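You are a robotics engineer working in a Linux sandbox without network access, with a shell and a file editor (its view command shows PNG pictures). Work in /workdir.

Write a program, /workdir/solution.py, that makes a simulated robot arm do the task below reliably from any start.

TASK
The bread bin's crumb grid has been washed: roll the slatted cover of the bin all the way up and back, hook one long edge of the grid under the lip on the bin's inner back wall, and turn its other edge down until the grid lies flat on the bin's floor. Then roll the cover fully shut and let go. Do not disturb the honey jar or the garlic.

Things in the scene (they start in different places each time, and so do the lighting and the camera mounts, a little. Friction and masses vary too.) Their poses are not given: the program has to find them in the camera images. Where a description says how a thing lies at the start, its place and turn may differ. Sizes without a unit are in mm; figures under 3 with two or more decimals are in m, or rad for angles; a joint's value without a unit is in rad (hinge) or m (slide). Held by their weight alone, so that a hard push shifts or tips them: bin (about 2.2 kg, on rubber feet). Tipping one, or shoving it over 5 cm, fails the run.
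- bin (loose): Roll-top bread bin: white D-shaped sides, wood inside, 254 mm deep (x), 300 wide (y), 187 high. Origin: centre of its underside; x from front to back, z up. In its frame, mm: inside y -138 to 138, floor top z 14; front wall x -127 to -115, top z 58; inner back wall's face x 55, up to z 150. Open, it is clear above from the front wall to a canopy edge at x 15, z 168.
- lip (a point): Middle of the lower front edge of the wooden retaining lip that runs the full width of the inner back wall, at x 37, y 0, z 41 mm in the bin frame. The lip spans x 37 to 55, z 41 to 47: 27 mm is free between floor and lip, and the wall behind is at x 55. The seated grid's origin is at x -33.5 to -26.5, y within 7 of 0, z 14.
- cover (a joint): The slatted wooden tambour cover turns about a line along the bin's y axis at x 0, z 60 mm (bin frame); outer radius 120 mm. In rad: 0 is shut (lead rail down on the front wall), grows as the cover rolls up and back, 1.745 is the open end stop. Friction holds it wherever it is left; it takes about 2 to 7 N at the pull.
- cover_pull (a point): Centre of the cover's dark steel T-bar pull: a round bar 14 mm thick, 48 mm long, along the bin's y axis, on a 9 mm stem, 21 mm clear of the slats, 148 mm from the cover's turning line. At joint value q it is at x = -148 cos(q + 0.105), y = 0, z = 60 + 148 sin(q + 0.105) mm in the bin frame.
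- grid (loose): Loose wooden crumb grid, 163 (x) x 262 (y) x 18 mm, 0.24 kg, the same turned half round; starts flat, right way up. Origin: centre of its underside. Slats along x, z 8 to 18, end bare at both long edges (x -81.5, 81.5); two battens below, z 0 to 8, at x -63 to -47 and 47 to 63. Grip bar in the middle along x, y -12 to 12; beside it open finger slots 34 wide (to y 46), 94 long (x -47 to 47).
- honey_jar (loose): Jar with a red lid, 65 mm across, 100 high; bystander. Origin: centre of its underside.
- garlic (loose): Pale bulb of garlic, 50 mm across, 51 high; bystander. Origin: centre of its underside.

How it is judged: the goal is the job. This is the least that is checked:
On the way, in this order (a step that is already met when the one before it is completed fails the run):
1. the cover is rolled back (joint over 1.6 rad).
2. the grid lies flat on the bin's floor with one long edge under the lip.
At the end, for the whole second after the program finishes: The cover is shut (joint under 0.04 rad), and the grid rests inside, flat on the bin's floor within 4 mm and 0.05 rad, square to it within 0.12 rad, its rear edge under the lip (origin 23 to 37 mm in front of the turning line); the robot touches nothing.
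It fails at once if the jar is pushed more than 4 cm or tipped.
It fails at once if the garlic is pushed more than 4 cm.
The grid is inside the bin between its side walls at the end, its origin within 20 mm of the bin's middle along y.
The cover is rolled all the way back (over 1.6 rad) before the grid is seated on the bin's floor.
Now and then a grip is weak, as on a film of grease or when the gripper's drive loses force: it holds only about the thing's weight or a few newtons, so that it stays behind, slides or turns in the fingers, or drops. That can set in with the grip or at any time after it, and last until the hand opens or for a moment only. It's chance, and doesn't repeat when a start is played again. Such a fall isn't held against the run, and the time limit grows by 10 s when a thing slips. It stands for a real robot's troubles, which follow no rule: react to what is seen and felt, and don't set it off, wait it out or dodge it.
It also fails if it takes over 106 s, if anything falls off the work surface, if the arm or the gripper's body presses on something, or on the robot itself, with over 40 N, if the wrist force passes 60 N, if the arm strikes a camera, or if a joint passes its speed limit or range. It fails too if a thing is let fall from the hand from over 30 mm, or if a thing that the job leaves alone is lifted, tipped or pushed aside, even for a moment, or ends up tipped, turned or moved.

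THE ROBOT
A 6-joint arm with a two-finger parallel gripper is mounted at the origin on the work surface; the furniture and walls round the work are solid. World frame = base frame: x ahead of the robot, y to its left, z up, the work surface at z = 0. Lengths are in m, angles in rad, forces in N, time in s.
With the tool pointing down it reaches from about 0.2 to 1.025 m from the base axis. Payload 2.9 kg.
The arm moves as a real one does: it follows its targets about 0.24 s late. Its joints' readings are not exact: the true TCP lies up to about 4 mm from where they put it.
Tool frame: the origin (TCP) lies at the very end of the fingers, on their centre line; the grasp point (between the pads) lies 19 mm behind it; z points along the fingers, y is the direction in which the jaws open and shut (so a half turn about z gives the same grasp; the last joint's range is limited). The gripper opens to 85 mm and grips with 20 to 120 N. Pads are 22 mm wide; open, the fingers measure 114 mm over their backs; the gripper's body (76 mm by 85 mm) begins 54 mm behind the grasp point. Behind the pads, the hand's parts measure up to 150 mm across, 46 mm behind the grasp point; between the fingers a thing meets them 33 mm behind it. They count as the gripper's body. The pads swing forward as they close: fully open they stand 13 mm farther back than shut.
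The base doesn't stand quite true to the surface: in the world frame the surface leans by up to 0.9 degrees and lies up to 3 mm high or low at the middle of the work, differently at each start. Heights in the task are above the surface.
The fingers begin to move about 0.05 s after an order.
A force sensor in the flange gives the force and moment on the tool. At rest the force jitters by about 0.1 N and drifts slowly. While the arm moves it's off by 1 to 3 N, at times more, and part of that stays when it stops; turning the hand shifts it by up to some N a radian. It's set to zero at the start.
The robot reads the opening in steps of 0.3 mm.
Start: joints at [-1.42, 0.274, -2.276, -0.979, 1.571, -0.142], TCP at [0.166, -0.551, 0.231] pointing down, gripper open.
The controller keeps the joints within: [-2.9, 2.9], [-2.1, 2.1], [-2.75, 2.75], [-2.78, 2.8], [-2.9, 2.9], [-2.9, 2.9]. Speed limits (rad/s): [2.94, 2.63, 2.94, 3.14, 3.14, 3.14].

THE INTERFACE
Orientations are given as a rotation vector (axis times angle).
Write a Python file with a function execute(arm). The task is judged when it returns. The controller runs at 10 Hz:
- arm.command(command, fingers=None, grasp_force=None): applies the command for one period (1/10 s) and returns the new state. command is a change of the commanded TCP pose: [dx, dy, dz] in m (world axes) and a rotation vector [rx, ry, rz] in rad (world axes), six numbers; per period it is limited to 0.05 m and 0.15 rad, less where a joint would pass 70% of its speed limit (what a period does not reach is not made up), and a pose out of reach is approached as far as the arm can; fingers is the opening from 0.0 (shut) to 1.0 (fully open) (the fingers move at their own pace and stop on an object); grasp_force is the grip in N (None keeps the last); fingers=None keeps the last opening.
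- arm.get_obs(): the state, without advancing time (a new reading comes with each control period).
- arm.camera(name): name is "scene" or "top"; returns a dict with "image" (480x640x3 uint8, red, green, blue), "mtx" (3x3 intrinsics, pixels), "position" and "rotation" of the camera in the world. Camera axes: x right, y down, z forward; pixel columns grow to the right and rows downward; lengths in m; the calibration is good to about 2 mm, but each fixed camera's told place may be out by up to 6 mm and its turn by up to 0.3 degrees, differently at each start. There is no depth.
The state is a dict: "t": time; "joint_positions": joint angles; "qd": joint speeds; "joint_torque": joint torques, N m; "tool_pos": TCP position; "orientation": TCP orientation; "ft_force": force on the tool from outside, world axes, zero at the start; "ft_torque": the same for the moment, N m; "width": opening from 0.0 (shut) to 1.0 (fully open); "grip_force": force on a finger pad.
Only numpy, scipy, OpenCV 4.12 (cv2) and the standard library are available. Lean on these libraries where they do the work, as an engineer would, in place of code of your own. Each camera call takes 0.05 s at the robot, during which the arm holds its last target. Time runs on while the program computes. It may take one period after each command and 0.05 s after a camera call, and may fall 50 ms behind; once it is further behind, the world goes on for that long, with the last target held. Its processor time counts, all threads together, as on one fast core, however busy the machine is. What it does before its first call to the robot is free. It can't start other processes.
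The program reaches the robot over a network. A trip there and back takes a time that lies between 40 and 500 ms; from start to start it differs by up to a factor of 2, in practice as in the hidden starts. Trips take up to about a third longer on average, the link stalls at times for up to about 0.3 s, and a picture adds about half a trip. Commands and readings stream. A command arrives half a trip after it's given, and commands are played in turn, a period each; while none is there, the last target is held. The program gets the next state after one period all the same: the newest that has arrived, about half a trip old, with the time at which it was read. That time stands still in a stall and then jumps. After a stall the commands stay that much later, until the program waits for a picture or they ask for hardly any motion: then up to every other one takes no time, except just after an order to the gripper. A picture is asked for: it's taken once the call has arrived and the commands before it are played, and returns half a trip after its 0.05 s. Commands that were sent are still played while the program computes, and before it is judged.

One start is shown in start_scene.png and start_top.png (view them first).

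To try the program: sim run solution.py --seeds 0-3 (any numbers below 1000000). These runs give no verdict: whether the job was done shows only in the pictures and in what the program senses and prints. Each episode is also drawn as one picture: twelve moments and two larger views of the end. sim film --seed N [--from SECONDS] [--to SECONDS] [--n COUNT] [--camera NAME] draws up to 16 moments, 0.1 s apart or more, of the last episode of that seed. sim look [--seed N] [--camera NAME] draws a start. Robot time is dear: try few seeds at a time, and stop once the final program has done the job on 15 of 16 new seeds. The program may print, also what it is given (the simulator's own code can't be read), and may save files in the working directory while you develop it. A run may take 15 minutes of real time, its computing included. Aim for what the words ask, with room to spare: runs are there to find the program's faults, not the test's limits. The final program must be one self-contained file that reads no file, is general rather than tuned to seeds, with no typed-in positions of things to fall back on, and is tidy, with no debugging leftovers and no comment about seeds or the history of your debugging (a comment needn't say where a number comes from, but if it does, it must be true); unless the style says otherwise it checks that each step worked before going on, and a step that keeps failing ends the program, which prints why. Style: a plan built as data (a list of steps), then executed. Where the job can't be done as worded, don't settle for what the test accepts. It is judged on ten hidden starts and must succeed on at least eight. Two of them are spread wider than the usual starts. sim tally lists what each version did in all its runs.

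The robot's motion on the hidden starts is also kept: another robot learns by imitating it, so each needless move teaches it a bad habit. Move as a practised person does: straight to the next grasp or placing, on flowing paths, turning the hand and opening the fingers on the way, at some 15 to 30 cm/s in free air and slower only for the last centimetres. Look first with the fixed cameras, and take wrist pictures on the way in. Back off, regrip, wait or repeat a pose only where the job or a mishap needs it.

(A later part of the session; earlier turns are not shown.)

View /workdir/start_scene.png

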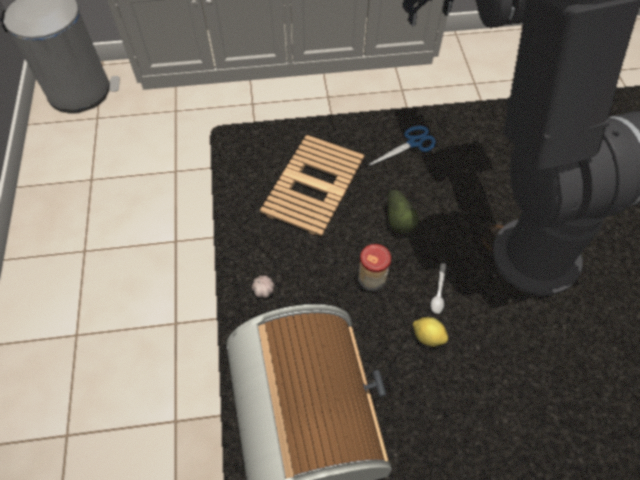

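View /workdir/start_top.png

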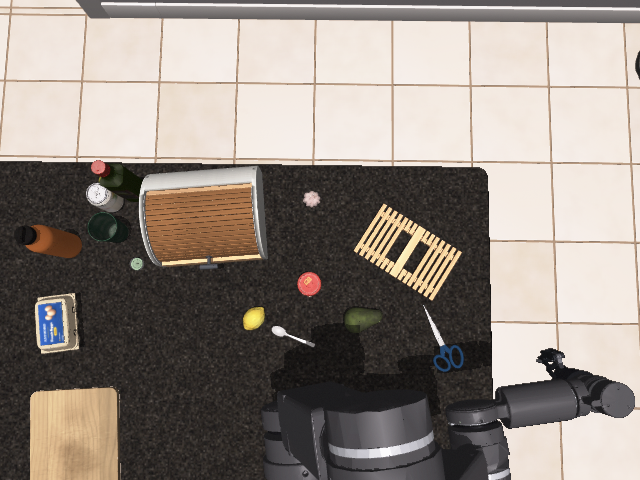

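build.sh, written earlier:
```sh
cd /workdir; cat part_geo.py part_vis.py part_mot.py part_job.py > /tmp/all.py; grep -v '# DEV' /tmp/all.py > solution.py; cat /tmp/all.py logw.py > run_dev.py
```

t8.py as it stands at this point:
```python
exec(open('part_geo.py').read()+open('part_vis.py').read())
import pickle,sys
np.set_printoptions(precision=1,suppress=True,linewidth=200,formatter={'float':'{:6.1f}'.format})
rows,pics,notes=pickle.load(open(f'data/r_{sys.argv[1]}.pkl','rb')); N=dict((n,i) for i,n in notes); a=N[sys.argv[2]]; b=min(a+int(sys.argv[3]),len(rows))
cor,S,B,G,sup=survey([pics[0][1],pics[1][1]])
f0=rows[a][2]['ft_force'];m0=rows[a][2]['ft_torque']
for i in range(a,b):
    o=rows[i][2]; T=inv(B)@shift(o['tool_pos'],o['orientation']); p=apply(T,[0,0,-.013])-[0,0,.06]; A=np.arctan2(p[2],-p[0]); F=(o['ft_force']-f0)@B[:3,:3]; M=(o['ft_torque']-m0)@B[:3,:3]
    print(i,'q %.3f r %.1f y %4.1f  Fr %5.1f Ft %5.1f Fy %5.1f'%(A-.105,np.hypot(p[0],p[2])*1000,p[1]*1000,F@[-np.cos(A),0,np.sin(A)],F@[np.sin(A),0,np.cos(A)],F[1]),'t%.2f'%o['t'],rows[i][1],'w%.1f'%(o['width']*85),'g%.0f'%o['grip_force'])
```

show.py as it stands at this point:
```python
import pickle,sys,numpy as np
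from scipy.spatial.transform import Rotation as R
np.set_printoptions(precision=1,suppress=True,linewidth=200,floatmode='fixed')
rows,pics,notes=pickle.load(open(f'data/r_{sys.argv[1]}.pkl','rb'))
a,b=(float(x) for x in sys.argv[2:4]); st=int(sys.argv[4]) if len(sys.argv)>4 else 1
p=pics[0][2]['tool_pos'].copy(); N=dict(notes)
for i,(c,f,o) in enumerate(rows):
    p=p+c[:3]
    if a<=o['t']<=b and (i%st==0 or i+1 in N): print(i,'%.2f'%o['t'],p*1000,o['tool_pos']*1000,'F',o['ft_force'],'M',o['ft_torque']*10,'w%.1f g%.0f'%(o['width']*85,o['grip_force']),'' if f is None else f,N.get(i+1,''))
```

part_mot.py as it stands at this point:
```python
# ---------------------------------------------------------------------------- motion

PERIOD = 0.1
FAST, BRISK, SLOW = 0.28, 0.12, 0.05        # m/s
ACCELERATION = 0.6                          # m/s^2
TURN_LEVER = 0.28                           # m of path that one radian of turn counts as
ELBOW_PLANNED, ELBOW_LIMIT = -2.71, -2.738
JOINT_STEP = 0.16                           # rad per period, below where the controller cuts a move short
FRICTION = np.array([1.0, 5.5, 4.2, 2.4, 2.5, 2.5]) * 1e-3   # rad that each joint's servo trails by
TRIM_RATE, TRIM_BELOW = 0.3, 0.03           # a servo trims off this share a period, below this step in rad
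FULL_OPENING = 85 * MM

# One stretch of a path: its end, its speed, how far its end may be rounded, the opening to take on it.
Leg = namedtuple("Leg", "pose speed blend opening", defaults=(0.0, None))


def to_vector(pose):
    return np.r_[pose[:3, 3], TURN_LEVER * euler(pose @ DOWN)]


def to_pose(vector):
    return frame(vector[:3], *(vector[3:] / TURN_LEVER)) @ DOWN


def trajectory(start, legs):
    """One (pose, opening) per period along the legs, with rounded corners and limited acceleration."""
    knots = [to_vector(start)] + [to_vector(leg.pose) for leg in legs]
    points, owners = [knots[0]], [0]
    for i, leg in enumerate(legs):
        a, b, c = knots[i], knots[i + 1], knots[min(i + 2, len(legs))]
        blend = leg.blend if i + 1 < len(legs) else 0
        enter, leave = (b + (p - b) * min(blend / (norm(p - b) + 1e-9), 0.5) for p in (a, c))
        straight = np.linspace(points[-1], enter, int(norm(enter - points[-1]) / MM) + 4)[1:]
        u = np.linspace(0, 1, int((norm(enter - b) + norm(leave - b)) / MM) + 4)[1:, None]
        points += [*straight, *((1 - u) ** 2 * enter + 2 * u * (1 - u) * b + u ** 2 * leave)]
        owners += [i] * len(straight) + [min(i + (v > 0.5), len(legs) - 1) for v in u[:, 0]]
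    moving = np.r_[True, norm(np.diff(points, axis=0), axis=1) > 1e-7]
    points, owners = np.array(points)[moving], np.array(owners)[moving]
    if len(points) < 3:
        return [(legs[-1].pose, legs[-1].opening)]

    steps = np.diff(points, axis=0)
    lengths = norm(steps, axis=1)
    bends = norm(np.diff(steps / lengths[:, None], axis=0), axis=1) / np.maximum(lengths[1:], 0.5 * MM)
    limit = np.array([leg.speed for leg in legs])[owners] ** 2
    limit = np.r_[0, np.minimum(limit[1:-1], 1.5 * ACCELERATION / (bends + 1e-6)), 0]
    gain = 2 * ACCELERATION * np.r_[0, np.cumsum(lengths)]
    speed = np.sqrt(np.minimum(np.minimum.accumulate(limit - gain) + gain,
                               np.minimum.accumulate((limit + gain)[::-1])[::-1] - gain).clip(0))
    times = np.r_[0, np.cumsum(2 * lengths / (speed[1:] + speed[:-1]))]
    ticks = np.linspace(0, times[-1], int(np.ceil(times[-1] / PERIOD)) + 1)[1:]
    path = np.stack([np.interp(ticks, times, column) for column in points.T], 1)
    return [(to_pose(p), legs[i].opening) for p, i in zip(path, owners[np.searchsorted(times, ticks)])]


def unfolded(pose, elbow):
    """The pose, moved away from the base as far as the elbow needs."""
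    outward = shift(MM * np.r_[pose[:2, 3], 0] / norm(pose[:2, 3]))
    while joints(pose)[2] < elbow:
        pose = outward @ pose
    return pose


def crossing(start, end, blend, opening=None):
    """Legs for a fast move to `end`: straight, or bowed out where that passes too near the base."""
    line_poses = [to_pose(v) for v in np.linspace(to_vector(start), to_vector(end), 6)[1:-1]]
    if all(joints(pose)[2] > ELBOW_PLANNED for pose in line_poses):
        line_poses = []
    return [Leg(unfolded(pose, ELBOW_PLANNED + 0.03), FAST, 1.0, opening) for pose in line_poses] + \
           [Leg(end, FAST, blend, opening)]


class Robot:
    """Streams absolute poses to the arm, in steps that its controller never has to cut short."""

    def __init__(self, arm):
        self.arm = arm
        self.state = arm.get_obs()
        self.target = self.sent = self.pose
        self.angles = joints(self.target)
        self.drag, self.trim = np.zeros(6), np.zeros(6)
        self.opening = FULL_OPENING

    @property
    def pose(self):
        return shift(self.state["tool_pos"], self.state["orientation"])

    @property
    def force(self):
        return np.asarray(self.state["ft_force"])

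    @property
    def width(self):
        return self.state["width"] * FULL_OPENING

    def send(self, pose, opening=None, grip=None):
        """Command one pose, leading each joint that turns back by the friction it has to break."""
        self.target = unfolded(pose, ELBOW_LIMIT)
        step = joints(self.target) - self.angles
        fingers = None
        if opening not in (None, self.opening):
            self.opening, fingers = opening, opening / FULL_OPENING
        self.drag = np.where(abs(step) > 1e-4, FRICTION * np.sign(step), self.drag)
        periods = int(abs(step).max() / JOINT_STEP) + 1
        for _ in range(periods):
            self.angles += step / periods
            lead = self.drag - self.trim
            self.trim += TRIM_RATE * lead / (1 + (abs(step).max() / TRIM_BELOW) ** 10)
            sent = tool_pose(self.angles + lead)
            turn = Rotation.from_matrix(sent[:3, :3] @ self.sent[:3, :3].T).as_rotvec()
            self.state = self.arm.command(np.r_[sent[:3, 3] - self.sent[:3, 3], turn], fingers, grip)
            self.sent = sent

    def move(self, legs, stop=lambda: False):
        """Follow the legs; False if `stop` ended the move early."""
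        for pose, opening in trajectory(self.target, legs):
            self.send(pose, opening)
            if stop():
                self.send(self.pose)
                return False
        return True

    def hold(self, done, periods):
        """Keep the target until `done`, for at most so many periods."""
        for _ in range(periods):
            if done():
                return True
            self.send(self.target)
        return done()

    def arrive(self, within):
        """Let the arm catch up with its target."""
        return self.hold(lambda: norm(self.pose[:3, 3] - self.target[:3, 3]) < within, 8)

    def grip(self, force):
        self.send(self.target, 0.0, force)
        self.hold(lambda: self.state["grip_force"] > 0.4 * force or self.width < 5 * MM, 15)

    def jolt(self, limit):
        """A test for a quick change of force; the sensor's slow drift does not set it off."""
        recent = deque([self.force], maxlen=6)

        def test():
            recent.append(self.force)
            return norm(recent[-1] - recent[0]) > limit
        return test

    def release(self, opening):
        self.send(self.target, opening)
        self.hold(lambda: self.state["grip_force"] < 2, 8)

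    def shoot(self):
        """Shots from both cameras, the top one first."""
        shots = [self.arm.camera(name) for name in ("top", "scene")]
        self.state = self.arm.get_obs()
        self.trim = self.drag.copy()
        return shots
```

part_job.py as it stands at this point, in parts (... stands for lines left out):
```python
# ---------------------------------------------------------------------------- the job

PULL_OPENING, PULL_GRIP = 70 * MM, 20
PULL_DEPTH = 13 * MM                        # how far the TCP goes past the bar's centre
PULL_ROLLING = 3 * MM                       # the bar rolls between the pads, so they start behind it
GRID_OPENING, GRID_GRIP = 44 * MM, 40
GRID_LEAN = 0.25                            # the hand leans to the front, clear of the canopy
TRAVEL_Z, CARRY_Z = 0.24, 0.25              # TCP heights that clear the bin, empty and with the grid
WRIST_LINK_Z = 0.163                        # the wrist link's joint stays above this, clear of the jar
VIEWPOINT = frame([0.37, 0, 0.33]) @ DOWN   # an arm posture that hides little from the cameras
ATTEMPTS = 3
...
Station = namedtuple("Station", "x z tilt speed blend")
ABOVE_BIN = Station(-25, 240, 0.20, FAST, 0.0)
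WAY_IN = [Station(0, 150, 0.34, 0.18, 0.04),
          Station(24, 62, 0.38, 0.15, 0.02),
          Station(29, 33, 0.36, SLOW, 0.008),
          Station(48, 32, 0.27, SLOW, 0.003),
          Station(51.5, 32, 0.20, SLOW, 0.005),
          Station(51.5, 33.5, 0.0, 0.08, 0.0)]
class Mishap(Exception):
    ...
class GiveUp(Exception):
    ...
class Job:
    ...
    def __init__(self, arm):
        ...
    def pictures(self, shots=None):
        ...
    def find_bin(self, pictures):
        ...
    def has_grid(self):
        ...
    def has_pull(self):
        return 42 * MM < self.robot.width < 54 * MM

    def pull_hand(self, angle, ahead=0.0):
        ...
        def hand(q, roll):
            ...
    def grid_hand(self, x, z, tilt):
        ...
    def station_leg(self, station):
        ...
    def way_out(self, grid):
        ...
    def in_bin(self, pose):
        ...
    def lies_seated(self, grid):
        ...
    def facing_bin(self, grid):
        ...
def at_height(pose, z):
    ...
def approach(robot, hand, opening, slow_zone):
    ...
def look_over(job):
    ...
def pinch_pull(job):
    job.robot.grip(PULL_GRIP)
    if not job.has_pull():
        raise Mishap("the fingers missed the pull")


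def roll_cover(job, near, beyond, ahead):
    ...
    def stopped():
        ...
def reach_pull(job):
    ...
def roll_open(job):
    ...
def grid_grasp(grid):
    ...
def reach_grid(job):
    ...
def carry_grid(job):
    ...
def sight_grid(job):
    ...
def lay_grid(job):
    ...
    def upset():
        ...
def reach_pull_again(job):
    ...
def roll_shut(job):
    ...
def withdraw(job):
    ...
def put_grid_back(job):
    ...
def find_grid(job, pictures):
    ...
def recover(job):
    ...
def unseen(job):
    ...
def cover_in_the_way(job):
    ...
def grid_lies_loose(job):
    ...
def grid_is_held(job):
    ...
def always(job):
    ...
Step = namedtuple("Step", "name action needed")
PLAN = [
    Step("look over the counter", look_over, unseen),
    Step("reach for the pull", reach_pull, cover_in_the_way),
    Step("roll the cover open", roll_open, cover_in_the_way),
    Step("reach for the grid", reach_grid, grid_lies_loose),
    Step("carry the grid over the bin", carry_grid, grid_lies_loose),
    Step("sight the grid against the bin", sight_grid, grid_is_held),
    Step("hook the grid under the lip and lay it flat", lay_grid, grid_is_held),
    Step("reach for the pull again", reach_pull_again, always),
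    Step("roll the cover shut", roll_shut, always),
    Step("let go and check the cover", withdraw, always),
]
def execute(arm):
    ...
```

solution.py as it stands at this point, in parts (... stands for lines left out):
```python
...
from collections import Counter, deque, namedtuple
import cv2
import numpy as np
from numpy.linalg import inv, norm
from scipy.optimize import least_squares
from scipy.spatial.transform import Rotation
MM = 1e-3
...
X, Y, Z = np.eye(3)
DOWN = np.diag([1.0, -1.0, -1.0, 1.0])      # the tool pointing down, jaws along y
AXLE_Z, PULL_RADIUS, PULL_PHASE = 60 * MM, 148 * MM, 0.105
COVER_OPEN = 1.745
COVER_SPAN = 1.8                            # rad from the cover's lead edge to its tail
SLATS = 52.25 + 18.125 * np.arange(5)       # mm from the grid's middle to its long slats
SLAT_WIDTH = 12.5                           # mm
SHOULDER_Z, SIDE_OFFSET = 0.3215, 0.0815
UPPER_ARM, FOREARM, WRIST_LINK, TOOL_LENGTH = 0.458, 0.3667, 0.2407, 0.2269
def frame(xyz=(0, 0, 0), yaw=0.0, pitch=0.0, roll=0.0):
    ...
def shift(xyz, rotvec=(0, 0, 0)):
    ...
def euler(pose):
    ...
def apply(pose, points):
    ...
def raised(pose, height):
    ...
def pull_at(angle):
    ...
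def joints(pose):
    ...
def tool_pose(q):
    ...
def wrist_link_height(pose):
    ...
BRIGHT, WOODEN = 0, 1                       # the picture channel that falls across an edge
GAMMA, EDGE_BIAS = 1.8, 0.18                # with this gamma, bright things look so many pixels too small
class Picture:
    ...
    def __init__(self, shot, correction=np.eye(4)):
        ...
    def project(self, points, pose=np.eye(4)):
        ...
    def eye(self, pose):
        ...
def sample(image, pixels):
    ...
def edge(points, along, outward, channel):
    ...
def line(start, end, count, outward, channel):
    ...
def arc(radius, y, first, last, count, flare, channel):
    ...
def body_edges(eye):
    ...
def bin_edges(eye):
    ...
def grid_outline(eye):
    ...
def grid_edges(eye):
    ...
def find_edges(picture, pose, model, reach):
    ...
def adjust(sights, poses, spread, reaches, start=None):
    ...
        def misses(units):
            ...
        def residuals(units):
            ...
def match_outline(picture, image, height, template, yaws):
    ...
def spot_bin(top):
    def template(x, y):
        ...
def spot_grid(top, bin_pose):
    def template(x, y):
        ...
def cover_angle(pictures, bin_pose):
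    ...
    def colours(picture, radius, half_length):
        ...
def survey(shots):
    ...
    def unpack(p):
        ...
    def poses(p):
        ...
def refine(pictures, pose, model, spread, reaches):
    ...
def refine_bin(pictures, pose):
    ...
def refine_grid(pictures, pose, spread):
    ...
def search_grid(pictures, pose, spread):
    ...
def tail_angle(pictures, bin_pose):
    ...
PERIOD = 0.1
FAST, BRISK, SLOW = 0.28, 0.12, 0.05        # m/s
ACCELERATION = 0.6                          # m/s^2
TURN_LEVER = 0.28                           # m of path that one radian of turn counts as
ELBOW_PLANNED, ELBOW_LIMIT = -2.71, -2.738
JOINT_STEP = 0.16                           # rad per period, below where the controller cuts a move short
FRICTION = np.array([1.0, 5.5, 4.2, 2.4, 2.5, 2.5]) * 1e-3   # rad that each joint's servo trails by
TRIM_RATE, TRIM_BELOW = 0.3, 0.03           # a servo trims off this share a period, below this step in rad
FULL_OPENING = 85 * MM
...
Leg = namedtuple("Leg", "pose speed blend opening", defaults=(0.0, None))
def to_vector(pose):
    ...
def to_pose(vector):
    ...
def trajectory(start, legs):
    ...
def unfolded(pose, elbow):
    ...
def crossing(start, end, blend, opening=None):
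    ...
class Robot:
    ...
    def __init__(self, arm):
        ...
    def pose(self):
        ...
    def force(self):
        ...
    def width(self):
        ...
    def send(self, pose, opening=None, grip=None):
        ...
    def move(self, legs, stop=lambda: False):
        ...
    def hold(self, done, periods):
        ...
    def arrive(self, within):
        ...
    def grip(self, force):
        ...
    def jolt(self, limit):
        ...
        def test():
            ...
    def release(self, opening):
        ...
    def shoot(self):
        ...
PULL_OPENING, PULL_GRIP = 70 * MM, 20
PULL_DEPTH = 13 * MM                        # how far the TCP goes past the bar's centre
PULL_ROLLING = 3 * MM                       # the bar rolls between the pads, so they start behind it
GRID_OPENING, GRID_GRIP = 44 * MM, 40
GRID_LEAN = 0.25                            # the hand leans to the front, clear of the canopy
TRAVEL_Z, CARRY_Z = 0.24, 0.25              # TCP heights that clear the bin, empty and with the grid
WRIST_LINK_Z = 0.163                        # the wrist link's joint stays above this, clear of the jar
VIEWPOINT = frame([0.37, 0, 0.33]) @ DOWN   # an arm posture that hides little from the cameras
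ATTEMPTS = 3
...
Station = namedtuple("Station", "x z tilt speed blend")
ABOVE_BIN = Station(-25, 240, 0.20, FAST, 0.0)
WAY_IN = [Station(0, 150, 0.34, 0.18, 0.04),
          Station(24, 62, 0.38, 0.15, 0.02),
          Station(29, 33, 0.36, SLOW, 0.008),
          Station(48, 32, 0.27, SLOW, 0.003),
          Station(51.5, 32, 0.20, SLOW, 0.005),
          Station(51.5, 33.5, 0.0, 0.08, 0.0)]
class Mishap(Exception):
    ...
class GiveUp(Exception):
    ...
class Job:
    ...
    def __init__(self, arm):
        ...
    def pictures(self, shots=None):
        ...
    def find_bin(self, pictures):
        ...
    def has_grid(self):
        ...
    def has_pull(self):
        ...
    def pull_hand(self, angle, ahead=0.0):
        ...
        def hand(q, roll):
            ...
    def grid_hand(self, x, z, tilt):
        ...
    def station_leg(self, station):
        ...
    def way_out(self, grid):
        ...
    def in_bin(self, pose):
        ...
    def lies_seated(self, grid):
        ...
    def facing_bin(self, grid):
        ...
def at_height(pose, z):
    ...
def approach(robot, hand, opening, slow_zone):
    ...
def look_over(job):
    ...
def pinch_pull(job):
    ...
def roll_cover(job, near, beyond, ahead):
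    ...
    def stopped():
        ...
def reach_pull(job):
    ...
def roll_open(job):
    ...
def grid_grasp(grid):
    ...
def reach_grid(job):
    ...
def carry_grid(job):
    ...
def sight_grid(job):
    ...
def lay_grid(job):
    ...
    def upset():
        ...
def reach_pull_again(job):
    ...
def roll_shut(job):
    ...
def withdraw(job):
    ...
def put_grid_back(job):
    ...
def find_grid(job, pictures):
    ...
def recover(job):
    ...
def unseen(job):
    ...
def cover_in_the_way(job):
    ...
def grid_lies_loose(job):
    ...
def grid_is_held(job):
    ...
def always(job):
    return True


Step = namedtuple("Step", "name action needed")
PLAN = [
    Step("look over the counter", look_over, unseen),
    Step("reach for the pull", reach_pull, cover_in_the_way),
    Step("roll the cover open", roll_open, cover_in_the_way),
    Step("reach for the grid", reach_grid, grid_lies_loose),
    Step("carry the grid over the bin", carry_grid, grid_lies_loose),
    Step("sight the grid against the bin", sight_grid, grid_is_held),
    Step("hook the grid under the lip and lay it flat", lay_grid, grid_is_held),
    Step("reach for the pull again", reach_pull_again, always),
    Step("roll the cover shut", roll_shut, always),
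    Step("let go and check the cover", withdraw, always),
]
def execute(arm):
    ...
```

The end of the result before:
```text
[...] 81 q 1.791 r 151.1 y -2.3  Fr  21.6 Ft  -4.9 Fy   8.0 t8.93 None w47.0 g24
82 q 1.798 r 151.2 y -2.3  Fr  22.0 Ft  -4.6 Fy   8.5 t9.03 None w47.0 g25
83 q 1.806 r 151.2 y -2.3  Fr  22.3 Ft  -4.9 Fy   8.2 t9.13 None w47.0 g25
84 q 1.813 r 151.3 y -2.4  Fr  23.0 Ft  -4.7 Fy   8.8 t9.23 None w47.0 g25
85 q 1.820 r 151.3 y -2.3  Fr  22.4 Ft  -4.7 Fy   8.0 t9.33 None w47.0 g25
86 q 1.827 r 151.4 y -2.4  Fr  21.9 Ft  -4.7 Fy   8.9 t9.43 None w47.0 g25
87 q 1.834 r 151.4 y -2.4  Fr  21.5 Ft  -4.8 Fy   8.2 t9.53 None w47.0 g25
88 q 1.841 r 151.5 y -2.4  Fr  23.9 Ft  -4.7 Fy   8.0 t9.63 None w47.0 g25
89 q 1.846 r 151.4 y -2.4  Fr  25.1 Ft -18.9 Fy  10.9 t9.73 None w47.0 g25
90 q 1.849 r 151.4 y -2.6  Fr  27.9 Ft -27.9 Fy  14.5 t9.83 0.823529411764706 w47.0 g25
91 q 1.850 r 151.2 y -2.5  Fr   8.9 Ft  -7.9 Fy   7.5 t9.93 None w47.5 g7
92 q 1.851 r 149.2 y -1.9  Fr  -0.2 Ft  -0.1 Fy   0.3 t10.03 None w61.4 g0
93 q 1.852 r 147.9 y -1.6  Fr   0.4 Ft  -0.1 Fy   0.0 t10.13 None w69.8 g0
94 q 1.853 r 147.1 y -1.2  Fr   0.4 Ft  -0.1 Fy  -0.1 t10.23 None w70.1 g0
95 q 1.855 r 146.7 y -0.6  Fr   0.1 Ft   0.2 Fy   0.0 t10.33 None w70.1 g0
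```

```bash
cd /workdir; cat > t9.py <<'E'
exec(open('part_geo.py').read())
import pickle,sys
np.set_printoptions(linewidth=200,formatter={'float':'{:6.1f}'.format})
rows,pics,notes=pickle.load(open(f'data/r_{sys.argv[1]}.pkl','rb')); N=dict((n,i) for i,n in notes); a=N[sys.argv[2]]; b=min(a+int(sys.argv[3]),len(rows))
o=pics[0][2]; T=shift(o['tool_pos'],o['orientation']); C=[joints(T)]
for c,f,o in rows:
    T=T.copy(); T[:3,3]+=c[:3]; T[:3,:3]=shift([0,0,0],c[3:])[:3,:3]@T[:3,:3]; C.append(joints(T))
C=np.array(C); t=np.arange(1,(len(C)-1)*5+1)*.02; x=np.stack([np.interp(t-float(sys.argv[4]),np.arange(len(C))*.1,c) for c in C.T],1); y=C[0].copy(); Yy=[]
for v in x: y=y+(v-y)*(1-np.exp(-.02/.128)); Yy.append(y)
Yy=np.array(Yy)[4::5]
for i in range(a,b,2):
    o=rows[i][2]; print(i,'%.2f'%o['t'],'v',(Yy[i]-Yy[i-1])[:5]*1000,'e',(Yy[i]-o['joint_positions'])[:5]*1000,'tau',o['joint_torque'][:5],'F%.0f'%norm(o['ft_force']-rows[a][2]['ft_force']))
E
python3 t9.py 3392015 "reach for the pull again" 62 .255; python3 t9.py 3392015 "reach for the pull" 66 .255
```

```text
242 26.71 v [   2.1   17.7   -2.8  -17.7   -2.0] e [  -0.5  -27.3    5.8   34.0   -0.3] tau [  16.1   -3.6    1.9  -12.7   -2.2] F0
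244 26.91 v [   0.2    8.3   -1.9  -10.1    0.2] e [   0.4   -6.8    1.5    9.5   -0.7] tau [  15.0   -7.1    2.9  -12.4   -2.0] F0
246 27.11 v [  -0.1    1.5   -0.2   -2.0    0.3] e [   0.2   -1.8    0.5    6.4    4.4] tau [  13.8  -12.7    4.5   -5.9    0.7] F20
248 27.31 v [  -0.5   -1.2   -0.7   -0.6    0.1] e [  -0.4   -2.4   -0.2    4.9    4.6] tau [   2.5  -69.7   -3.5   -6.5    0.9] F20
250 27.51 v [  -5.9   -9.2  -11.2   -3.1   -0.1] e [  -5.6  -11.4   -4.8    4.5    4.7] tau [ -19.1 -113.7  -19.8   -6.5    0.9] F20
252 27.71 v [  -9.5  -10.8  -18.6   -6.6   -0.1] e [  -5.8   -9.8   -4.8    5.8    4.4] tau [ -15.6  -89.1  -17.8   -4.8    0.8] F25
254 27.91 v [ -10.9   -9.6  -20.6  -10.1   -0.1] e [  -5.7   -8.6   -5.1    6.6    4.2] tau [ -15.9  -79.9  -19.1   -3.8    0.6] F30
256 28.11 v [ -11.6   -6.9  -21.2  -13.8   -0.2] e [  -5.5   -8.1   -5.0    6.8    3.9] tau [ -14.6  -74.0  -19.1   -3.7    0.4] F31
258 28.31 v [ -11.9   -2.2  -21.2  -17.7   -0.2] e [  -5.0   -7.5   -4.8    7.2    3.6] tau [ -12.9  -51.5  -19.5   -3.0    0.2] F40
260 28.51 v [ -12.0    2.1  -20.8  -21.8   -0.2] e [  -4.5   -2.2   -4.4    6.1    3.4] tau [  -9.6   -7.1  -17.6   -6.0    0.1] F24
262 28.71 v [ -11.8    4.9  -20.0  -26.0   -0.2] e [  -5.5    1.9   -1.6    2.6    2.9] tau [ -16.6   23.2   -8.0  -10.9   -0.2] F10
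264 28.91 v [ -11.2   10.6  -18.7  -30.1   -0.1] e [  -5.7    2.3   -1.5    3.0    2.6] tau [ -15.7   26.4   -9.0  -10.4   -0.3] F14
266 29.11 v [ -10.4   16.5  -16.9  -33.8   -0.1] e [  -5.4    2.8   -0.9    3.1    2.5] tau [ -13.5   30.3   -8.0  -10.5   -0.4] F19
268 29.31 v [  -9.2   22.2  -14.5  -36.9   -0.1] e [  -4.9    2.8   -0.5    2.9    2.3] tau [ -11.2   30.1   -7.7  -10.9   -0.5] F23
270 29.51 v [  -7.8   27.3  -11.5  -38.9   -0.1] e [  -4.6    2.6   -0.3    2.5    3.2] tau [ -10.2   27.5   -8.0  -11.5    0.0] F20
272 29.71 v [  -6.1   31.3   -8.0  -39.4   -0.1] e [  -4.4    2.3   -0.1    2.2    3.9] tau [  -8.6   24.2   -8.8  -11.8    0.4] F19
274 29.91 v [  -4.0   31.6   -4.0  -35.7   -0.0] e [  -4.2    1.5   -0.3    1.2    4.2] tau [  -7.4   -8.9  -11.1  -10.7    0.6] F15
276 30.11 v [  -1.3   13.3   -1.0  -14.6   -0.0] e [  -4.4   -1.5   -1.0    1.2    4.1] tau [  -9.2  -20.8  -14.9  -10.6    0.6] F13
278 30.31 v [  -0.5    5.7   -0.2   -6.2   -0.0] e [  -4.7    0.4   -0.6    0.9    4.1] tau [ -10.3   -0.2  -12.9  -11.5    0.6] F12
280 30.51 v [  -0.3    4.2    0.0   -4.3   -0.0] e [  -4.8    1.2   -0.4    0.6    4.1] tau [ -10.0    0.4  -12.5  -11.7    0.6] F12
282 30.71 v [  -0.2    3.9    3.6   -3.9   -0.0] e [  -4.7    1.3    4.1    0.5    4.1] tau [  -9.8    0.4    7.5  -11.7    0.5] F13
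284 30.91 v [  -0.2    3.9   -0.4   -3.8   -0.0] e [  -4.6    1.4    4.5    0.7    4.1] tau [  -9.2    0.5    4.9  -11.4    0.6] F14
286 31.11 v [  -0.2    3.9   -0.7   -3.7   -0.0] e [  -4.7    1.4    3.0    0.9    4.1] tau [ -10.2    0.7   -0.9  -11.0    0.5] F11
288 31.31 v [  -0.2    3.9   -0.3   -3.7   -0.0] e [  -4.9    1.4    2.1    1.2    4.0] tau [ -10.8    0.7   -3.9  -10.6    0.5] F11
290 31.51 v [  -0.2    3.9   -0.1   -3.7   -0.0] e [  -5.1    1.5    1.8    1.4    4.0] tau [ -11.5    0.7   -4.6  -10.3    0.5] F11
292 31.71 v [  -0.2    3.9    0.1   -3.6   -0.0] e [  -5.4    2.8    2.1    4.2    4.0] tau [ -13.1   15.2   -4.0   -5.6    0.5] F53
294 31.91 v [   0.7    0.4   -1.0   -1.4   -0.4] e [  -5.0    2.3    1.2    4.8    3.4] tau [   2.9  -55.0  -17.7   -0.9    0.0] F10
296 32.11 v [   1.6   -4.2   -1.3    2.2   -1.0] e [   0.0   -9.4    0.0    4.9    0.7] tau [  12.5 -114.8  -10.2   -0.4   -0.8] F1
298 32.31 v [   0.1   -0.5    0.7    0.8   -0.2] e [   0.6   -2.2    1.3    1.4    0.0] tau [  10.2 -114.2   -4.8    0.6   -0.6] F0
300 32.51 v [  -0.1  -20.9   -1.2   19.5   -0.0] e [   0.4   -2.6    0.1   -2.0   -0.1] tau [   8.0 -184.7   -9.8    1.9   -0.4] F1
302 32.71 v [  -0.0  -52.4   -0.4   51.1   -0.0] e [   0.3   -1.6   -2.2   -1.5   -0.2] tau [   7.7 -132.9   -4.6    1.6   -0.4] F0
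34 4.23 v [  -0.0    2.5   -0.6   -3.3    0.3] e [   0.3    2.5    2.9   -0.1   -1.6] tau [  12.5  -10.1   24.4  -12.7   -2.3] F0
36 4.43 v [  -0.0    0.2   -0.4   -0.7    0.2] e [   0.2    2.5    0.2   -0.2   -1.2] tau [  10.3   -1.9   19.0  -12.7   -2.3] F0
38 4.63 v [  -0.0   -0.1   -0.2   -0.1    0.1] e [   0.2    1.7   -0.8    0.7    0.9] tau [   8.4   -1.8   15.3  -10.1   -0.6] F2
40 4.83 v [   0.1   -2.3   -0.1    1.6    0.0] e [   0.3   -1.0   -1.0    2.2    1.0] tau [   8.5  -84.3   12.6   -1.0    0.3] F2
42 5.03 v [   2.0  -21.4    1.1   21.9    0.0] e [   2.4  -12.6    0.3    3.0    1.1] tau [  20.9 -152.6   22.0    1.9    0.6] F9
44 5.23 v [   4.4  -31.6    4.4   36.0    0.1] e [   3.4  -10.6    2.2    2.0    1.4] tau [  22.4 -118.2   29.1   -0.6    0.7] F10
46 5.43 v [   6.5  -31.5    8.1   39.7    0.1] e [   3.3   -9.2    2.7    1.9    1.5] tau [  21.4 -108.7   32.1   -0.7    0.8] F9
48 5.63 v [   8.2  -27.9   11.5   39.5    2.3] e [   3.2   -8.8    2.6    2.0    4.4] tau [  21.6 -101.8   34.4   -0.5    2.6] F8
50 5.83 v [   9.7  -22.8   14.5   37.4    0.6] e [   3.2   -8.5    2.6    2.3    6.3] tau [  22.0  -95.8   36.2   -0.4    3.5] F9
52 6.03 v [  10.9  -17.0   16.8   34.1    0.0] e [   3.2   -8.2    2.5    2.7    6.6] tau [  22.4  -90.3   37.5   -0.2    3.7] F11
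54 6.23 v [  11.8  -11.0   18.6   30.0   -0.3] e [   3.3   -8.0    2.3    3.3    6.3] tau [  22.8  -85.1   38.2    0.4    3.5] F15
56 6.43 v [  12.3   -5.3   19.8   25.6   -0.4] e [   3.4   -7.6    1.9    4.3    5.5] tau [  23.3  -78.8   37.9    1.4    2.9] F24
58 6.63 v [  12.5    4.3   20.5   21.3   -0.3] e [   3.4   -2.6    1.1    5.9    4.7] tau [  22.3  -20.6   35.9    3.2    2.5] F45
60 6.83 v [  12.5    3.3   20.9   17.1   -0.1] e [   2.7    2.8    1.5    4.1    4.2] tau [  20.0   19.5   39.3   -0.1    2.3] F6
62 7.03 v [  12.2    6.7   20.9   13.2   -0.0] e [   2.2    3.5    1.5    4.8    4.0] tau [  17.0   17.6   38.6    1.0    2.3] F15
64 7.23 v [  11.7   10.4   20.5    9.5    0.1] e [   1.7    3.8    1.1    5.6    3.4] tau [  15.1   19.3   37.0    1.9    1.9] F18
66 7.43 v [   9.4   11.3   16.9    5.3    0.1] e [   1.2    3.6    0.0    6.4    2.1] tau [   8.6    1.9   27.4    2.5    1.2] F24
68 7.63 v [   3.4    4.4    6.2    1.5    0.0] e [   0.7    2.8   -0.9    7.0    1.9] tau [  10.6    4.4   28.4    3.6    1.1] F24
70 7.83 v [   1.6    2.3    2.9    0.6    0.0] e [   1.2    3.4   -0.1    6.9    1.9] tau [  12.4    9.1   31.0    3.4    1.1] F22
72 8.03 v [   1.2    1.9    2.3    0.3    0.0] e [   1.3    3.7    0.0    7.0    1.9] tau [  12.0    9.4   31.0    3.5    1.1] F23
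74 8.23 v [   1.1    1.8    2.1    0.3    0.0] e [   1.2    3.8   -0.0    7.2    2.0] tau [  11.6    9.9   30.5    3.8    1.1] F24
76 8.43 v [   1.1    1.8    2.1    0.3    0.0] e [   1.1    3.8    0.0    7.7    2.0] tau [  11.2    9.6   30.8    4.6    1.1] F24
78 8.63 v [   1.1    1.8    2.1    0.2    0.0] e [   1.0    3.9   -0.3    7.4    2.0] tau [  10.8   10.5   29.6    3.7    1.1] F25
80 8.83 v [   1.1    1.8    2.1    0.2    0.0] e [   1.0    3.9   -0.3    7.8    2.0] tau [  10.6   10.2   29.7    4.7    1.1] F26
82 9.03 v [   1.1    1.8    2.1    0.3    0.0] e [   1.0    3.9   -0.4    7.6    1.4] tau [  11.1    9.9   29.1    4.0    0.8] F24
84 9.23 v [   1.1    1.8    2.1    0.3    0.0] e [   1.0    3.9   -0.5    7.7    1.4] tau [  10.9    9.9   29.0    4.4    0.8] F25
86 9.43 v [   1.1    1.8    2.1    0.3    0.0] e [   1.0    3.9   -0.5    7.8    1.4] tau [  10.8    9.4   29.2    4.7    0.8] F24
88 9.63 v [   1.1    1.8    2.1    0.3    0.0] e [   1.0    3.9   -0.4    7.9    1.4] tau [  10.7    8.4   28.6    4.5    0.8] F26
90 9.83 v [   0.7    1.1    1.3    0.2    0.0] e [   1.7    4.4    0.1    7.6    1.6] tau [  14.6   13.8   31.4    4.2    0.8] F42
92 10.03 v [   0.1    0.3    0.3    0.0    0.0] e [   2.0    3.0    0.9    4.5    1.6] tau [  16.2   -5.5   34.2    0.1    1.1] F0
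94 10.23 v [   0.0    0.1    0.1    0.0    0.0] e [   1.9    0.9    1.1    2.2    1.6] tau [  17.1   -7.5   38.2    0.0    2.1] F0
96 10.43 v [   0.0   -9.3    1.4    6.1    0.0] e [   0.7   -8.9    0.4   -0.2    0.3] tau [  16.2 -154.0   40.4    0.9    2.2] F0
98 10.63 v [   0.2  -22.0    7.6   30.0    0.1] e [   0.9   -6.0    0.0   -1.6    0.1] tau [  19.7 -137.4   42.5    1.6    2.4] F1
```

```bash
cd /workdir; python3 - <<'E'
s=open('part_mot.py').read()
s=s.replace("[1.0, 5.5, 4.2, 2.4, 2.5, 2.5]","[2.2, 5.5, 4.2, 2.4, 2.8, 2.8]")
s=s.replace("self.drag = np.where(abs(step) > 1e-4, FRICTION * np.sign(step), self.drag)","self.drag = np.clip(self.drag + 6 * step, -FRICTION, FRICTION)")
s=s.replace("            self.trim += TRIM_RATE","            if not self.pressing:\n                self.trim += TRIM_RATE")
s=s.replace("        self.opening = FULL_OPENING\n","        self.pressing = False               # the servos do not trim while the hand works against something\n        self.opening = FULL_OPENING\n")
s=s.replace("""< 2, 8)
""","""< 2, 8)
        self.pressing = False
""")
open('part_mot.py','w').write(s)
s=open('part_job.py').read()
s=s.replace("""        return 42 * MM < self.robot.width < 54 * MM""","""        return 42 * MM < self.robot.width < 54 * MM and self.robot.state["grip_force"] > 2""")
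s=s.replace('''    job.robot.grip(PULL_GRIP)
    if not job.has_pull():
        raise Mishap("the fingers missed the pull")
''','''    """Pinch the bar, then ease off: the pads should slide before the arm can wrench the bin."""
    robot = job.robot
    robot.grip(PULL_GRIP)
    if not job.has_pull():
        raise Mishap("the fingers missed the pull")
    robot.pressing = True
    robot.send(robot.target, robot.width + PULL_EASE)
''')
s=s.replace("PULL_DEPTH =","PULL_EASE = 0.3 * MM\nPULL_DEPTH =",1)
open('part_job.py','w').write(s)
E
sh build.sh; sim run run_dev.py --seeds 0-1;  for t in 3223771 3392015; do python3 t8.py $t "reach for the pull" 62 | awk 'NR%2';python3 t8.py $t "reach for the pull again" 58 | awk 'NR%2'; done
```

```text
seed 0: ran (54.07 s, 0.21 s of it while the program computed)
  peaks (forces smoothed over 0.04 s; joint_speed as a share of its limit): {'wrist_N': 33.54, 'joint_speed': 0.47}
  printed:
    . look over the counter 0.4 0.3678771007127411 [0.46   0.2904]
    . reach for the pull 5.6 0.3678771007127411 [0.46   0.2904]
    . roll the cover open 9.4 1.745 [0.46   0.2904]
    . reach for the grid 13.3 1.7432615236306832 [0.4612 0.291 ]
    . carry the grid over the bin 16.9 1.7432615236306832 [0.4612 0.291 ]
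    sight 197 [ 2.2 -0.2  0. ] [-0.001 -0.01  -0.006]
    . sight the grid against the bin 17.7 1.7432615236306832 [0.4613 0.2911]
    . hook the grid under the lip and lay it flat 22.1 1.7432615236306832 [0.4613 0.2911]
    seat 99 [-29.8   0.9  16.8] [ 0.001 -0.018  0.005]
    . reach for the pull again 24.6 1.7432615236306832 [0.4613 0.2911]
    . roll the cover shut 30.4 1.7432615236306832 [0.4613 0.2911]
    tail 0.02590534029949154
    31.8 s, let go and check the cover: the cover is not shut
    . reach for the pull again 38.1 0.023548079788398457 [0.4604 0.2922]
    . roll the cover shut 40.9 0.023548079788398457 [0.4604 0.2922]
    tail 0.02583584575149822
    42.0 s, let go and check the cover: the cover is not shut
    . reach for the pull again 48.3 0.022906366975452442 [0.4604 0.2923]
    . roll the cover shut 51.4 0.022906366975452442 [0.4604 0.2923]
    tail 0.02613836991498486
    52.7 s, let go and check the cover: the cover is not shut
    Giving up: 'let go and check the cover' failed 3 times.
    TAG 3223771
seed 1: ran (43.23 s, 0.41 s of it while the program computed)
  peaks (forces smoothed over 0.04 s; joint_speed as a share of its limit): {'wrist_N': 31.29, 'joint_speed': 0.35}
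  printed:
    . look over the counter 0.4 0.03110898603136435 [ 0.534  -0.3055]
    . reach for the pull 4.1 0.03110898603136435 [ 0.534  -0.3055]
    . roll the cover open 9.5 1.745 [ 0.534  -0.3055]
    . reach for the grid 14.1 1.7407552072503432 [ 0.5347 -0.3034]
    15.4 s, carry the grid over the bin: the grid slipped out of the fingers
    found 276 [ 1.392e+02  6.313e+02 -4.000e-01] [ 0.523 -0.002  0.001]
    . reach for the grid 23.6 1.7409323475952396 [ 0.5347 -0.3033]
    . carry the grid over the bin 27.7 1.7409323475952396 [ 0.5347 -0.3033]
    sight 174 [ 0.3  4.7 -2.8] [ 0.003 -0.005  0.001]
    . sight the grid against the bin 28.5 1.7409323475952396 [ 0.5348 -0.3034]
    . hook the grid under the lip and lay it flat 32.9 1.7409323475952396 [ 0.5348 -0.3034]
    seat 88 [-32.5  -1.9  11.6] [0.    0.    0.005]
    . reach for the pull again 35.5 1.7409323475952396 [ 0.5348 -0.3034]
    . roll the cover shut 40.6 1.7409323475952396 [ 0.5348 -0.3034]
    tail 0.011291999217940107
    . let go and check the cover 41.9 0.011291999217940107 [ 0.5342 -0.3001]
    Done: the grid is seated and the cover is shut.
    TAG 3392015
seed 0 drawn, picture: /workdir/pics/film_35_0.png
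seed 1 drawn, picture: /workdir/pics/film_35_1.png
2 run
50 q 0.362 r 151.6 y -0.8  Fr   0.0 Ft   0.0 Fy   0.0 t5.72 0.0 w70.1 g0
52 q 0.361 r 151.3 y -0.6  Fr  -0.0 Ft  -0.2 Fy   0.4 t5.93 None w53.4 g0
54 q 0.359 r 151.4 y -0.4  Fr   2.5 Ft   2.4 Fy   1.2 t6.13 0.5594076319052211 w47.2 g25
56 q 0.358 r 151.4 y -0.5  Fr   3.3 Ft   2.4 Fy   2.3 t6.33 None w47.2 g25
58 q 0.361 r 151.2 y -0.5  Fr  11.5 Ft  -5.0 Fy   2.4 t6.53 None w47.5 g8
60 q 0.468 r 150.1 y  0.5  Fr   2.8 Ft  -5.2 Fy  -6.7 t6.73 None w47.5 g7
62 q 0.605 r 149.9 y  1.2  Fr  -0.3 Ft  -4.5 Fy  -6.1 t6.93 None w47.5 g7
64 q 0.732 r 150.0 y  1.2  Fr  -1.0 Ft  -4.4 Fy  -6.1 t7.12 None w47.5 g7
66 q 0.863 r 150.1 y  1.1  Fr  -2.2 Ft  -4.0 Fy  -6.0 t7.33 None w47.5 g7
68 q 0.993 r 150.3 y  1.1  Fr  -1.4 Ft  -3.9 Fy  -5.6 t7.53 None w47.5 g7
70 q 1.129 r 150.3 y  1.1  Fr   4.6 Ft  -4.0 Fy  -7.4 t7.73 None w47.5 g8
72 q 1.259 r 150.5 y  1.0  Fr -11.1 Ft  -3.2 Fy  -1.3 t7.93 None w47.5 g6
74 q 1.396 r 151.2 y  1.1  Fr   0.2 Ft  -3.5 Fy  -8.3 t8.12 None w47.5 g7
76 q 1.530 r 151.3 y  0.9  Fr   1.6 Ft  -2.7 Fy  -6.1 t8.32 None w47.5 g7
78 q 1.655 r 151.5 y  0.9  Fr   1.2 Ft  -2.2 Fy  -4.6 t8.53 None w47.5 g7
80 q 1.714 r 151.5 y  0.8  Fr   4.0 Ft  -1.9 Fy  -1.0 t8.73 None w47.5 g8
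82 q 1.736 r 151.4 y  0.7  Fr   4.3 Ft  -2.5 Fy   3.3 t8.93 None w47.5 g8
84 q 1.753 r 151.2 y  0.7  Fr   9.6 Ft -15.7 Fy   1.8 t9.13 None w47.5 g8
86 q 1.765 r 151.0 y  0.7  Fr   9.3 Ft -15.9 Fy   1.8 t9.33 0.823529411764706 w47.5 g8
88 q 1.775 r 152.0 y  0.3  Fr  -0.9 Ft   0.2 Fy  -0.0 t9.53 None w64.2 g0
90 q 1.772 r 157.5 y  0.6  Fr  -0.9 Ft  -0.1 Fy  -0.1 t9.72 None w70.1 g0
92 q 1.749 r 166.8 y  0.2  Fr  -1.3 Ft  -0.5 Fy   0.3 t9.93 0.5176470588235293 w70.1 g0
94 q 1.723 r 188.7 y -3.9  Fr  -0.8 Ft   0.5 Fy   1.3 t10.13 None w53.4 g0
96 q 1.752 r 202.0 y -25.4  Fr  -0.2 Ft   0.1 Fy   1.1 t10.32 None w43.9 g0
98 q 1.818 r 203.6 y -68.7  Fr  -0.2 Ft  -0.1 Fy   0.4 t10.53 None w43.9 g0
100 q 1.905 r 211.6 y -119.9  Fr  -0.7 Ft   1.0 Fy   0.2 t10.73 None w43.9 g0
102 q 1.976 r 222.1 y -168.3  Fr  -0.9 Ft   1.3 Fy   0.1 t10.93 None w43.9 g0
104 q 2.052 r 232.4 y -221.3  Fr  -0.8 Ft   0.6 Fy   0.6 t11.13 None w43.9 g0
106 q 2.117 r 244.5 y -272.6  Fr  -1.4 Ft   0.9 Fy   1.0 t11.33 None w43.9 g0
108 q 2.174 r 255.3 y -323.2  Fr  -1.1 Ft   1.8 Fy   1.0 t11.53 None w43.9 g0
110 q 2.237 r 266.2 y -371.0  Fr   0.7 Ft   1.3 Fy   0.8 t11.72 None w43.9 g0
441 q 0.041 r 145.4 y  3.3  Fr   0.0 Ft   0.0 Fy   0.0 t48.42 0.0 w70.1 g0
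443 q 0.038 r 145.1 y  3.5  Fr  -0.1 Ft   0.3 Fy  -0.4 t48.62 None w54.7 g0
445 q 0.037 r 145.0 y  3.4  Fr  10.2 Ft  23.8 Fy -21.5 t48.83 0.5594076319052211 w47.2 g22
447 q 0.037 r 145.1 y  3.4  Fr  10.4 Ft  23.8 Fy -21.5 t49.03 None w47.2 g22
449 q 0.036 r 145.0 y  3.5  Fr   9.6 Ft  23.7 Fy -21.3 t49.23 None w47.5 g11
451 q 0.027 r 144.8 y  3.4  Fr   0.8 Ft  21.6 Fy -19.0 t49.43 None w47.5 g9
453 q 0.013 r 144.8 y  3.2  Fr   0.8 Ft  19.1 Fy  -9.6 t49.63 None w47.5 g8
455 q -0.000 r 144.7 y  3.1  Fr   0.5 Ft  19.1 Fy  -2.5 t49.83 None w47.5 g9
457 q -0.013 r 144.5 y  3.1  Fr   2.4 Ft  19.7 Fy  -0.1 t50.03 None w47.5 g9
459 q -0.027 r 144.3 y  3.1  Fr   1.4 Ft  20.6 Fy  -0.8 t50.23 None w47.5 g9
461 q -0.042 r 144.1 y  3.1  Fr   1.3 Ft  21.2 Fy  -0.2 t50.43 None w47.5 g10
463 q -0.056 r 144.0 y  3.1  Fr   1.0 Ft  22.2 Fy   0.2 t50.63 None w47.5 g10
465 q -0.063 r 143.9 y  3.1  Fr   0.9 Ft  22.8 Fy   0.5 t50.73 None w47.5 g10
467 q -0.080 r 144.2 y  3.1  Fr  -1.7 Ft  23.5 Fy  -1.6 t51.03 None w47.5 g11
469 q -0.082 r 144.2 y  3.2  Fr  -0.6 Ft  24.6 Fy  -2.9 t51.23 0.823529411764706 w47.5 g11
471 q -0.084 r 144.3 y  3.1  Fr   0.0 Ft  -0.3 Fy  -0.3 t51.43 None w52.4 g0
473 q -0.089 r 144.8 y  2.9  Fr  -0.1 Ft   0.2 Fy   0.1 t51.63 None w70.1 g0
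475 q -0.099 r 145.6 y  2.1  Fr  -0.0 Ft  -0.2 Fy  -0.6 t51.83 None w70.1 g0
477 q -0.044 r 145.9 y  2.2  Fr  -0.0 Ft  -0.8 Fy  -0.3 t52.02 None w70.1 g0
34 q 0.034 r 150.9 y  0.2  Fr   0.0 Ft   0.0 Fy   0.0 t4.21 0.0 w70.1 g0
36 q 0.035 r 150.5 y -0.5  Fr   0.5 Ft   0.3 Fy   0.3 t4.41 None w55.7 g0
38 q 0.036 r 150.7 y -1.0  Fr   1.1 Ft   2.0 Fy  -0.3 t4.61 0.5563865546218487 w47.0 g26
40 q 0.035 r 150.7 y -1.0  Fr   0.3 Ft   2.2 Fy  -2.4 t4.81 None w47.0 g26
42 q 0.035 r 151.1 y -0.2  Fr  -5.0 Ft  -4.9 Fy  -4.3 t5.01 None w47.2 g15
44 q 0.114 r 152.5 y  0.4  Fr  -2.0 Ft  -5.9 Fy   1.4 t5.21 None w47.2 g15
46 q 0.240 r 152.5 y  0.3  Fr   4.3 Ft  -6.4 Fy   2.7 t5.41 None w47.2 g15
48 q 0.370 r 152.1 y -0.1  Fr   6.0 Ft  -6.0 Fy   3.2 t5.61 None w47.2 g15
50 q 0.499 r 151.7 y -0.3  Fr   7.0 Ft  -6.0 Fy   2.4 t5.81 None w47.2 g15
52 q 0.630 r 151.2 y -0.6  Fr   9.1 Ft  -5.5 Fy   3.0 t6.01 None w47.2 g15
54 q 0.762 r 150.7 y -0.8  Fr  13.2 Ft  -5.4 Fy   4.1 t6.21 None w47.2 g16
56 q 0.895 r 150.2 y -0.9  Fr  17.2 Ft  -5.0 Fy   6.5 t6.41 None w47.2 g16
58 q 1.029 r 149.6 y -1.1  Fr  22.5 Ft  -5.1 Fy   9.1 t6.61 None w47.2 g16
60 q 1.164 r 149.3 y -1.1  Fr   0.4 Ft  -3.8 Fy   1.7 t6.81 None w47.2 g14
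62 q 1.304 r 149.5 y -1.3  Fr  15.2 Ft  -4.2 Fy   3.7 t7.01 None w47.2 g15
64 q 1.441 r 149.4 y -1.4  Fr  16.5 Ft  -4.5 Fy   2.6 t7.21 None w47.2 g15
66 q 1.573 r 149.3 y -1.5  Fr  17.1 Ft  -4.0 Fy   1.1 t7.41 None w47.2 g15
68 q 1.670 r 149.3 y -1.7  Fr  18.9 Ft  -3.5 Fy   0.9 t7.61 None w47.2 g16
70 q 1.702 r 149.3 y -1.7  Fr  17.9 Ft  -3.3 Fy  -1.6 t7.81 None w47.2 g16
72 q 1.719 r 149.3 y -1.7  Fr  17.8 Ft  -3.4 Fy  -1.6 t8.01 None w47.2 g16
74 q 1.734 r 149.4 y -1.7  Fr  16.9 Ft  -3.3 Fy  -1.2 t8.21 None w47.2 g16
76 q 1.749 r 149.4 y -1.7  Fr  17.0 Ft  -3.5 Fy  -1.5 t8.41 None w47.2 g16
78 q 1.764 r 149.4 y -1.8  Fr  18.1 Ft  -3.6 Fy  -1.0 t8.61 None w47.2 g16
80 q 1.778 r 149.4 y -1.8  Fr  17.5 Ft  -3.3 Fy  -1.4 t8.81 None w47.2 g16
82 q 1.793 r 149.4 y -1.8  Fr  17.8 Ft  -3.6 Fy  -1.7 t9.01 None w47.2 g16
84 q 1.806 r 149.2 y -1.9  Fr  23.4 Ft -22.8 Fy   2.3 t9.21 None w47.2 g16
86 q 1.816 r 148.7 y -1.9  Fr  18.7 Ft -23.5 Fy   2.7 t9.41 0.823529411764706 w47.2 g15
88 q 1.821 r 148.7 y -1.5  Fr   0.0 Ft  -0.4 Fy   0.5 t9.61 None w61.6 g0
90 q 1.799 r 150.0 y -0.7  Fr   0.2 Ft  -0.5 Fy  -0.1 t9.81 None w70.1 g0
92 q 1.766 r 156.5 y  0.1  Fr  -0.8 Ft   0.1 Fy   0.2 t10.01 0.5176470588235293 w70.1 g0
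94 q 1.729 r 181.7 y -0.4  Fr   1.1 Ft  -0.2 Fy  -1.1 t10.21 None w55.7 g0
320 q 1.768 r 149.7 y  1.6  Fr   0.0 Ft   0.0 Fy   0.0 t35.55 0.0 w70.1 g0
322 q 1.769 r 149.1 y  1.7  Fr   0.0 Ft   0.1 Fy   0.2 t35.75 None w55.7 g0
324 q 1.767 r 150.1 y  0.5  Fr  17.9 Ft  -8.1 Fy   5.0 t35.95 0.5594076319052211 w47.2 g23
326 q 1.767 r 150.1 y  0.5  Fr  17.9 Ft  -8.0 Fy   5.0 t36.15 None w47.2 g23
328 q 1.762 r 150.0 y  0.7  Fr  14.4 Ft   6.3 Fy  -4.8 t36.35 None w47.5 g9
330 q 1.672 r 149.5 y  0.8  Fr   2.5 Ft   6.8 Fy  -7.1 t36.55 None w47.5 g8
332 q 1.545 r 149.0 y  1.0  Fr   1.3 Ft   6.4 Fy  -6.1 t36.75 None w47.5 g8
334 q 1.416 r 148.6 y  1.0  Fr   2.9 Ft   6.0 Fy  -5.0 t36.95 None w47.5 g8
336 q 1.286 r 148.1 y  1.1  Fr   4.4 Ft   6.2 Fy  -3.6 t37.15 None w47.5 g9
338 q 1.154 r 147.2 y  1.2  Fr  11.2 Ft   5.8 Fy  -0.5 t37.35 None w47.5 g9
340 q 1.023 r 147.3 y  1.5  Fr  -0.4 Ft   5.4 Fy  -5.4 t37.55 None w47.5 g8
342 q 0.890 r 146.4 y  1.4  Fr  11.2 Ft   5.1 Fy  -0.8 t37.75 None w47.5 g9
344 q 0.755 r 145.5 y  1.5  Fr  11.0 Ft   4.5 Fy  -2.4 t37.95 None w47.5 g9
346 q 0.619 r 144.8 y  1.6  Fr  10.1 Ft   4.6 Fy  -4.0 t38.15 None w47.5 g10
348 q 0.483 r 144.2 y  1.6  Fr   9.6 Ft   5.0 Fy  -7.1 t38.35 None w47.5 g10
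350 q 0.347 r 143.6 y  1.6  Fr   8.4 Ft   3.6 Fy  -8.0 t38.55 None w47.5 g10
352 q 0.209 r 143.2 y  1.5  Fr   8.0 Ft   3.9 Fy -10.1 t38.75 None w47.5 g10
354 q 0.088 r 143.2 y  2.4  Fr   3.2 Ft   2.5 Fy  -8.7 t38.95 None w47.5 g10
356 q 0.045 r 143.3 y  2.6  Fr   4.6 Ft   3.0 Fy  -6.3 t39.15 None w47.5 g9
358 q 0.029 r 143.2 y  2.6  Fr   7.3 Ft   2.9 Fy  -3.8 t39.35 None w47.5 g9
360 q 0.013 r 143.2 y  2.6  Fr   7.4 Ft   3.3 Fy  -4.6 t39.55 None w47.5 g9
362 q -0.002 r 143.3 y  2.6  Fr   6.8 Ft   3.0 Fy  -6.6 t39.75 None w47.5 g9
364 q -0.016 r 143.3 y  2.6  Fr   5.4 Ft   2.7 Fy  -9.7 t39.95 None w47.5 g9
366 q -0.032 r 143.4 y  2.8  Fr   3.0 Ft   2.7 Fy  -8.2 t40.15 None w47.5 g9
368 q -0.046 r 143.2 y  2.7  Fr   9.5 Ft  16.8 Fy   2.9 t40.35 None w47.5 g10
370 q -0.057 r 143.0 y  2.7  Fr   0.1 Ft  20.0 Fy   3.7 t40.55 0.823529411764706 w47.5 g11
372 q -0.061 r 143.1 y  2.8  Fr  -0.4 Ft  -0.0 Fy   0.1 t40.75 None w61.9 g0
374 q -0.027 r 142.4 y  1.1  Fr  -0.3 Ft   0.3 Fy  -0.4 t40.95 None w70.1 g0
376 q 0.034 r 142.9 y  0.1  Fr  -0.7 Ft  -0.6 Fy   0.2 t41.15 None w70.1 g0
```

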